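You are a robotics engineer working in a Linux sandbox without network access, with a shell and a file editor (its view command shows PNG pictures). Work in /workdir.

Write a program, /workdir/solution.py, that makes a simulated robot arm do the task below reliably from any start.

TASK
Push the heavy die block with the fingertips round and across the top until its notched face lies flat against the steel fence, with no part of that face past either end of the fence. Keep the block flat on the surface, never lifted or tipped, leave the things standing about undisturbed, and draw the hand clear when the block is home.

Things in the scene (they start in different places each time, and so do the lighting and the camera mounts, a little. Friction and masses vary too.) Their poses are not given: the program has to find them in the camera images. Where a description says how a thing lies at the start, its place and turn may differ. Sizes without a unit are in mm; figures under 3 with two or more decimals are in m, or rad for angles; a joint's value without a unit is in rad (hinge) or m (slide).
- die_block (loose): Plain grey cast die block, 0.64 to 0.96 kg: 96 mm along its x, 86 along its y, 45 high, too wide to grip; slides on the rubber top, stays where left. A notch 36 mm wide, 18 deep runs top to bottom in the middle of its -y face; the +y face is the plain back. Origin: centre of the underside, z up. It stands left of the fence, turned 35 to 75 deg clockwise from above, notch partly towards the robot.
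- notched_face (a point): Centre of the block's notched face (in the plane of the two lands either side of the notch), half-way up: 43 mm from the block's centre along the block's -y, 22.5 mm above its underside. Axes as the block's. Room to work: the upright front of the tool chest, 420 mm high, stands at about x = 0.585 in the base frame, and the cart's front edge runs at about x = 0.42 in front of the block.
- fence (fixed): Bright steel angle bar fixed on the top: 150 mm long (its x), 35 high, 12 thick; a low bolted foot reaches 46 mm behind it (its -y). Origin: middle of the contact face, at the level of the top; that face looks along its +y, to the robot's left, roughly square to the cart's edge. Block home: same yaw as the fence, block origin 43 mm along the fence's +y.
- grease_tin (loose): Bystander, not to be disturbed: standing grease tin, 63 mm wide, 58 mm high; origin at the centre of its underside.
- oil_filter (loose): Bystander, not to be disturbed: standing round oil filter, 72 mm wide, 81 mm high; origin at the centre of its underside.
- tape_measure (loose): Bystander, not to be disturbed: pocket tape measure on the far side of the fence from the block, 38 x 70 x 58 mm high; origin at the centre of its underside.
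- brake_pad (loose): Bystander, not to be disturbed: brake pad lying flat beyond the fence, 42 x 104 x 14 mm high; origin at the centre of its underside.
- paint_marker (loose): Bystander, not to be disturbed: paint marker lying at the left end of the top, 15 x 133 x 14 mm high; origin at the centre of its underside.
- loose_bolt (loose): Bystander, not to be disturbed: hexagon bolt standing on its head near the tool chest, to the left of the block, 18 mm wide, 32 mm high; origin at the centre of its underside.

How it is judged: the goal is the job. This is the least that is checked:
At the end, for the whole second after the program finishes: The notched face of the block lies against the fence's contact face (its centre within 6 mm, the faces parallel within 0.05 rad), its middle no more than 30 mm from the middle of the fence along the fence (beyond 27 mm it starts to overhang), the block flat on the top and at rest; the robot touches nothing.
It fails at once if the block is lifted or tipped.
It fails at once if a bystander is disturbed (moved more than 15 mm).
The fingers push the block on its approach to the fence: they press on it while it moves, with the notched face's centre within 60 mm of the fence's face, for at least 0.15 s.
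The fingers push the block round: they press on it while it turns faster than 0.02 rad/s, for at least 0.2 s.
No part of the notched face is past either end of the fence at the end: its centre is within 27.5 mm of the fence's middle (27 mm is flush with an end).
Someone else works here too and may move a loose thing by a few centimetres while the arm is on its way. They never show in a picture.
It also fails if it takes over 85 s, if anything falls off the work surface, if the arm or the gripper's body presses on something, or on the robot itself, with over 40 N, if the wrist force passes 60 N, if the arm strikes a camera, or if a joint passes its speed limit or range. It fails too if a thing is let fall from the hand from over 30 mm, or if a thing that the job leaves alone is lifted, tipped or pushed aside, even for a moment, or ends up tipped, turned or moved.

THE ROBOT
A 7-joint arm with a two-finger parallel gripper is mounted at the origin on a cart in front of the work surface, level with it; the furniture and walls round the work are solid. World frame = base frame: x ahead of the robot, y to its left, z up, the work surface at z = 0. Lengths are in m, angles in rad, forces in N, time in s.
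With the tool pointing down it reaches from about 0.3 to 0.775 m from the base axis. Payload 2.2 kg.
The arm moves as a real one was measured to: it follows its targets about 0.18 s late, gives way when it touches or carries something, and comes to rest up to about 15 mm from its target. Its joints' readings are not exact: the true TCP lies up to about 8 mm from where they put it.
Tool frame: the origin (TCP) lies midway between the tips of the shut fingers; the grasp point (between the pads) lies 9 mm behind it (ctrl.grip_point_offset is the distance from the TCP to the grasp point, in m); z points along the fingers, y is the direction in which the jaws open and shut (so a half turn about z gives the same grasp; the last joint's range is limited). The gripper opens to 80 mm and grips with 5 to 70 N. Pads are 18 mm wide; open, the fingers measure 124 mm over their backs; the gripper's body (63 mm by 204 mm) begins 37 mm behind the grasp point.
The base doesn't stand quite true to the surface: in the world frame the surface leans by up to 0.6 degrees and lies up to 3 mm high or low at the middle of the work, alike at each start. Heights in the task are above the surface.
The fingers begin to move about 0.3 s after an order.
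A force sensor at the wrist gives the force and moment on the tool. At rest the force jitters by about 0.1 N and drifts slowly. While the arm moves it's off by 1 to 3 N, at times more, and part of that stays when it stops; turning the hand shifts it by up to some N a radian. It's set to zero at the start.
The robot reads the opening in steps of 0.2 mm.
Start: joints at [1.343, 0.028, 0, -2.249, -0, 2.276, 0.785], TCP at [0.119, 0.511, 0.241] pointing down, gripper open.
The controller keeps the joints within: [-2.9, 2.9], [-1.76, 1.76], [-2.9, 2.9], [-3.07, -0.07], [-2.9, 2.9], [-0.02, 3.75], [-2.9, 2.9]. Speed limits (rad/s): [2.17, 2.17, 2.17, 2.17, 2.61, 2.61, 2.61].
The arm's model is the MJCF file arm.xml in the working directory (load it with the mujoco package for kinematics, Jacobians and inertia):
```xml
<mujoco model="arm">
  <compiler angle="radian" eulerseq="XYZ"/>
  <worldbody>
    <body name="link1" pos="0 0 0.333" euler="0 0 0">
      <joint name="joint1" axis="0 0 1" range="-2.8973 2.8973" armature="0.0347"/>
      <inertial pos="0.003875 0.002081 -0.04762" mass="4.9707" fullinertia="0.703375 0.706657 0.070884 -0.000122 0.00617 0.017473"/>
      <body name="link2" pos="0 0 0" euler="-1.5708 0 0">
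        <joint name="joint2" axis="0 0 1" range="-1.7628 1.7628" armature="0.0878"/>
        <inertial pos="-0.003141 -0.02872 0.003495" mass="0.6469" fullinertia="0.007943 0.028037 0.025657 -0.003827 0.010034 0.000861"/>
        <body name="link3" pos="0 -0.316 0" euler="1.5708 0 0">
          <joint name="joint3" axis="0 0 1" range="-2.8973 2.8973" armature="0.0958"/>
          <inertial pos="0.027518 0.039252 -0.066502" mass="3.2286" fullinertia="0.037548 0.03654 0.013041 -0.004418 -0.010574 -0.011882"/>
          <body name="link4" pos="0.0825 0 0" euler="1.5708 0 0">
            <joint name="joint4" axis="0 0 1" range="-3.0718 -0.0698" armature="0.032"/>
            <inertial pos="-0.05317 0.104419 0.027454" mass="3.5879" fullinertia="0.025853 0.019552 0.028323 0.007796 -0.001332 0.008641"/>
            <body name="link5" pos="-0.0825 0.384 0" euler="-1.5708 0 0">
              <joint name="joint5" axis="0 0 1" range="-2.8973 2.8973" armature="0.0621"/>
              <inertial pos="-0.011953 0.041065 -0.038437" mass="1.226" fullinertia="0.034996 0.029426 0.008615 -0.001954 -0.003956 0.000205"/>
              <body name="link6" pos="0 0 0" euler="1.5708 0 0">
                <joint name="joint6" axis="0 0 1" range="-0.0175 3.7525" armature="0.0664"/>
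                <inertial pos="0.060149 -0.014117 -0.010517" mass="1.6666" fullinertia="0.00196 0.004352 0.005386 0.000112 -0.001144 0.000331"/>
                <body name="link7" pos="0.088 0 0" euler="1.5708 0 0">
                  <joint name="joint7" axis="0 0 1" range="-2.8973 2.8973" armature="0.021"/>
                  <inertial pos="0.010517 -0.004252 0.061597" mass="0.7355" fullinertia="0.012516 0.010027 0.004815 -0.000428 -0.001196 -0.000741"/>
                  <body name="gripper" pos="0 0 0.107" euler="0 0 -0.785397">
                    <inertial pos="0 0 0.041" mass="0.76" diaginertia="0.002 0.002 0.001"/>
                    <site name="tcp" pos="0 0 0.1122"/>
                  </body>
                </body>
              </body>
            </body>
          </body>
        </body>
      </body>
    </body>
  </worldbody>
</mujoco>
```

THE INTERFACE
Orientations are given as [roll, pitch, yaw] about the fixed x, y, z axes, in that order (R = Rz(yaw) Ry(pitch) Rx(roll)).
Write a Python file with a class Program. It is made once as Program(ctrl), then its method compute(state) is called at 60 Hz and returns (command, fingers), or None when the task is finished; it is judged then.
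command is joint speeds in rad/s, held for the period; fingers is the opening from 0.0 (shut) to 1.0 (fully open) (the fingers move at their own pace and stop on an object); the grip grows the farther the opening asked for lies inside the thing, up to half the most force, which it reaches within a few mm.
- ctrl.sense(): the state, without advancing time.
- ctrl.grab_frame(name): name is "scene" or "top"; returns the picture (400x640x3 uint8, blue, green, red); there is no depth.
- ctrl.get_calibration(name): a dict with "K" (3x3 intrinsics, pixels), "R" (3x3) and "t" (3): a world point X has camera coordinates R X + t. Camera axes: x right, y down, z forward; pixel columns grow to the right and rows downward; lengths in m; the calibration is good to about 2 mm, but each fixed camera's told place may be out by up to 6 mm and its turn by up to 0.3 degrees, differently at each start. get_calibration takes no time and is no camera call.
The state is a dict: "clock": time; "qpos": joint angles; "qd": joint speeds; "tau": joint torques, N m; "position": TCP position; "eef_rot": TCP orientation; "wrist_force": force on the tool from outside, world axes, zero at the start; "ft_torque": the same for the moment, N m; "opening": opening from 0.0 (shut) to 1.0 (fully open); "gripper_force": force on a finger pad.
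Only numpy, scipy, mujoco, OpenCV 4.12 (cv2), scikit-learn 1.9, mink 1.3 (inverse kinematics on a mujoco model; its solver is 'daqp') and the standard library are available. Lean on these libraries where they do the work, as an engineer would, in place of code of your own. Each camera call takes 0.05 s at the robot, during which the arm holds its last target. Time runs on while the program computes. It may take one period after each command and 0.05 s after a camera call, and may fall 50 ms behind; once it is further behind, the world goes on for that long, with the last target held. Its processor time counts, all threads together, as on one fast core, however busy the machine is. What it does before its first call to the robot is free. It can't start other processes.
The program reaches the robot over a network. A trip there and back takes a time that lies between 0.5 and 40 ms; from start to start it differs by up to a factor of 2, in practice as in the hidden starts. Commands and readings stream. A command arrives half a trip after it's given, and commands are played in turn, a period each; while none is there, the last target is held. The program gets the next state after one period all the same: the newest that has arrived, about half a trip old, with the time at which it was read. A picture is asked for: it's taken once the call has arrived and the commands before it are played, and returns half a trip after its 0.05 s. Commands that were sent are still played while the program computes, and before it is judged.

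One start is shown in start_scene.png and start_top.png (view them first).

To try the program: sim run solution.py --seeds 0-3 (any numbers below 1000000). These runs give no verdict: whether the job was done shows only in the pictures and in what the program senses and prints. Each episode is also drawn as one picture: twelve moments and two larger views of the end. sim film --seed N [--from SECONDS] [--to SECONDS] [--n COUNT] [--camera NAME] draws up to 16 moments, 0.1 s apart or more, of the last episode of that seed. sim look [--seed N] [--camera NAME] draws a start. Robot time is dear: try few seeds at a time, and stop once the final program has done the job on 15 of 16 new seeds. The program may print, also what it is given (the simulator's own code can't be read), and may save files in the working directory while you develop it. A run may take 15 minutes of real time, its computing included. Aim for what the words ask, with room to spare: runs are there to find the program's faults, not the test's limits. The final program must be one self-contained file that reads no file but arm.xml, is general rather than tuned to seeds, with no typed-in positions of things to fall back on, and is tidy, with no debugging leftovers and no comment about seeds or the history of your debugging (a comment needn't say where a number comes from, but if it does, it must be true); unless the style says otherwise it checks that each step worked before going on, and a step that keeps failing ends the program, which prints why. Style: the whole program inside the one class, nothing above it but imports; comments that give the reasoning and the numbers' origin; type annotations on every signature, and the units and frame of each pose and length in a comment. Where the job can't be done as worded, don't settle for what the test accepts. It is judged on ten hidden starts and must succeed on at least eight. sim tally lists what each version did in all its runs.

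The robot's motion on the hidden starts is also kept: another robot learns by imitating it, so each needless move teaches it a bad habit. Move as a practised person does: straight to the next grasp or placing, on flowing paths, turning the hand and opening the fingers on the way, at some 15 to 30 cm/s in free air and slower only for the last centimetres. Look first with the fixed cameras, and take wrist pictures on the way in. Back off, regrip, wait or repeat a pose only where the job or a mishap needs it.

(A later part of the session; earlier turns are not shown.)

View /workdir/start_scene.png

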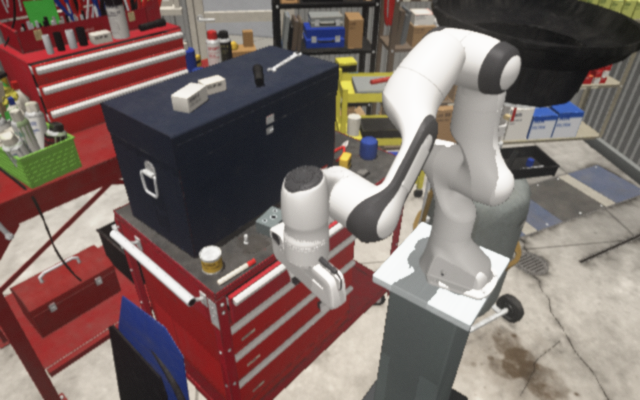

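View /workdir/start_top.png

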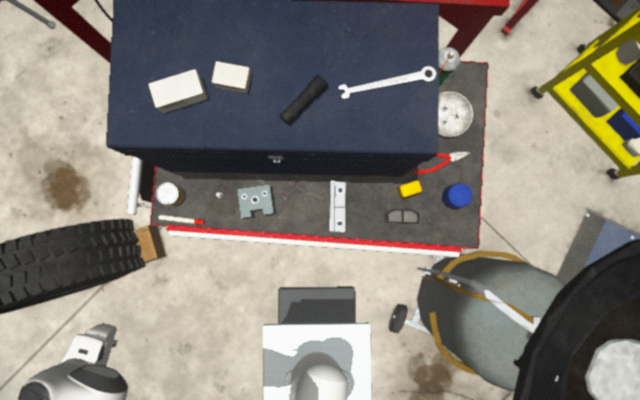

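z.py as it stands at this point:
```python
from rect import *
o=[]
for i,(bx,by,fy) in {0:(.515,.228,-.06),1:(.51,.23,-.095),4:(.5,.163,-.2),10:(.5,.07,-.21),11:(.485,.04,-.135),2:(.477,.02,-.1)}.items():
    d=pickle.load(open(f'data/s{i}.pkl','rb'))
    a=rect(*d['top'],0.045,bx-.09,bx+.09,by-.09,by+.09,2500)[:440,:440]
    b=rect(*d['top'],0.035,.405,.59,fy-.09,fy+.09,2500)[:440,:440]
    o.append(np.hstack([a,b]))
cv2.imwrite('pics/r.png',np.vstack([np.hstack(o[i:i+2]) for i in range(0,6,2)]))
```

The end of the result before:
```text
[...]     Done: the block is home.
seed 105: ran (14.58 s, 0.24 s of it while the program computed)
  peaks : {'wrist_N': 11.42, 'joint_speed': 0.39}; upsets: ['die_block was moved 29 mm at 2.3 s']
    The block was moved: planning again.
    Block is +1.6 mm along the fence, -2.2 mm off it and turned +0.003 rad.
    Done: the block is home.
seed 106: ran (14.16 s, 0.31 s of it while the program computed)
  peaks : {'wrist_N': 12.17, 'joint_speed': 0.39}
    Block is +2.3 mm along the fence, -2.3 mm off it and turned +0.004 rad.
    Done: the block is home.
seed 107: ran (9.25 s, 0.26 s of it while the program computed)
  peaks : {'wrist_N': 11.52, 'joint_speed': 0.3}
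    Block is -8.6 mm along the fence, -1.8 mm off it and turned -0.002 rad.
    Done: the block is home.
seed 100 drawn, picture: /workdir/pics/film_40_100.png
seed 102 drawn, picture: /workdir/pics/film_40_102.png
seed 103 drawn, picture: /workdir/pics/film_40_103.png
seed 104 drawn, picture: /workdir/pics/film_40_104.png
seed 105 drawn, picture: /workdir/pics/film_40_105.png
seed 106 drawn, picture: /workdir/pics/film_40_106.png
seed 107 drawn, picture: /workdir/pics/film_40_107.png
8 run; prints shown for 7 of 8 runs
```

```bash
cd /workdir; time sim look --seed 101 --camera top; time sim run solution.py --seeds 101 | sed 's/(forces smoothed.*limit)//'
```

View /workdir/pics/film_40_103.png

```text
seed 101: refused: the simulator gave no answer (it ran too long, or crashed on this scene)
0 of 1 succeeded; prints shown for 0 of 1 runs
refused: the simulator gave no answer (it ran too long, or crashed on this scene)

real	0m0.158s
user	0m0.030s
sys	0m0.011s

real	0m0.555s
user	0m0.027s
sys	0m0.022s
```

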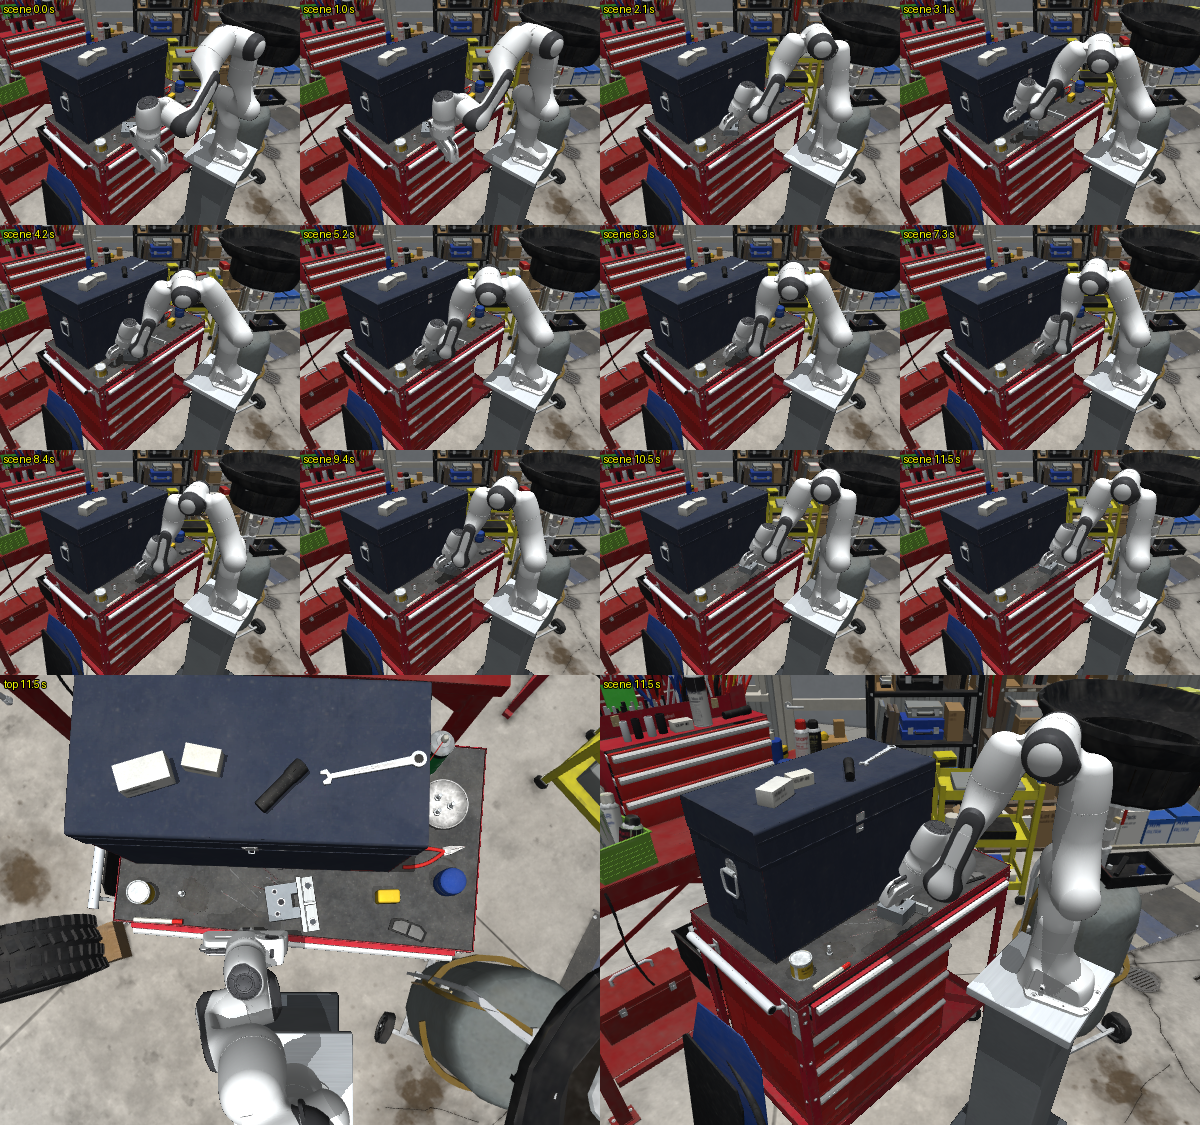

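```bash
cd /workdir; sim run solution.py --seeds 108-116 | sed 's/(forces smoothed.*limit)//' | grep -v -e printed -e drawn; python - <<'E'
import cv2,glob,numpy as np,subprocess,re
o=[]
for s in range(100,117):
    f=glob.glob(f'pics/film_*_{s}.png')
    if not f: continue
    e=cv2.imread(f[-1])[675:,:600][160:290,100:500]
    p=re.search(r'/workdir\S+png',subprocess.run(['sim','look','--seed',str(s),'--camera','top'],capture_output=True,text=True).stdout)[0]
    a=cv2.imread(p); k=450/a.shape[0]; a=cv2.resize(a,None,fx=k,fy=k); c=a.shape[1]//2; a=a[160:290,c-200:c+200]
    im=cv2.resize(np.vstack([a,e]),None,fx=1.2,fy=1.2); cv2.putText(im,str(s),(3,16),0,.6,(0,255,0),2); o.append(cv2.copyMakeBorder(im,0,8,0,8,0))
while len(o)%4:o.append(o[0]*0)
cv2.imwrite('pics/r.png',np.vstack([np.hstack(o[i:i+4]) for i in range(0,len(o),4)]))
E
```

View /workdir/pics/r.png

```text
seed 108: ran (13.9 s, 0.46 s of it while the program computed)
  peaks : {'wrist_N': 12.66, 'joint_speed': 0.35}; upsets: ['die_block was moved 27 mm at 2.3 s']
    The block was moved: planning again.
    Block is +6.6 mm along the fence, -2.1 mm off it and turned +0.001 rad.
    Done: the block is home.
seed 109: ran (36.83 s, 1.31 s of it while the program computed)
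  peaks : {'wrist_N': 21.28, 'joint_speed': 0.35}
    Drawing back to look: the block is stuck.
    Block is +49.3 mm along the fence, +52.3 mm off it and turned +0.331 rad.
    Drawing back to look: the block is stuck.
    Block is +31.6 mm along the fence, +30.4 mm off it and turned +0.211 rad.
    Drawing back to look: the block is stuck.
    Block is +33.8 mm along the fence, +34.4 mm off it and turned +0.349 rad.
    Drawing back to look: the block is stuck.
    Block is +32.6 mm along the fence, +38.5 mm off it and turned +0.556 rad.
    Drawing back to look: the block is stuck.
    Block is +32.6 mm along the fence, +32.9 mm off it and turned +0.321 rad.
    Stopped: out of attempts or time, and the block is not home.
seed 110: ran (13.67 s, 0.33 s of it while the program computed)
  peaks : {'wrist_N': 11.95, 'joint_speed': 0.36}
    Block is +3.1 mm along the fence, -1.7 mm off it and turned +0.007 rad.
    Done: the block is home.
seed 111: ran (11.25 s, 0.32 s of it while the program computed)
  peaks : {'wrist_N': 12.29, 'joint_speed': 0.29}
    Block is -10.5 mm along the fence, -2.2 mm off it and turned -0.005 rad.
    Done: the block is home.
seed 112: ran (12.85 s, 0.24 s of it while the program computed)
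  peaks : {'wrist_N': 12.33, 'joint_speed': 0.35}
    Block is -2.5 mm along the fence, -1.5 mm off it and turned -0.002 rad.
    Done: the block is home.
seed 113: ran (12.02 s, 0.33 s of it while the program computed)
  peaks : {'wrist_N': 11.41, 'joint_speed': 0.3}
    Block is +2.9 mm along the fence, -0.1 mm off it and turned +0.016 rad.
    Done: the block is home.
seed 114: ran (13.91 s, 0.42 s of it while the program computed)
  peaks : {'wrist_N': 10.99, 'joint_speed': 0.33}
    Block is +8.9 mm along the fence, -0.7 mm off it and turned +0.004 rad.
    Done: the block is home.
seed 115: ran (13.75 s, 0.46 s of it while the program computed)
  peaks : {'wrist_N': 11.3, 'joint_speed': 0.31}
    Block is -0.3 mm along the fence, -2.2 mm off it and turned +0.006 rad.
    Done: the block is home.
seed 116: ran (12.87 s, 0.22 s of it while the program computed)
  peaks : {'wrist_N': 11.25, 'joint_speed': 0.34}
    Block is +2.3 mm along the fence, -1.5 mm off it and turned -0.003 rad.
    Done: the block is home.
9 run
```

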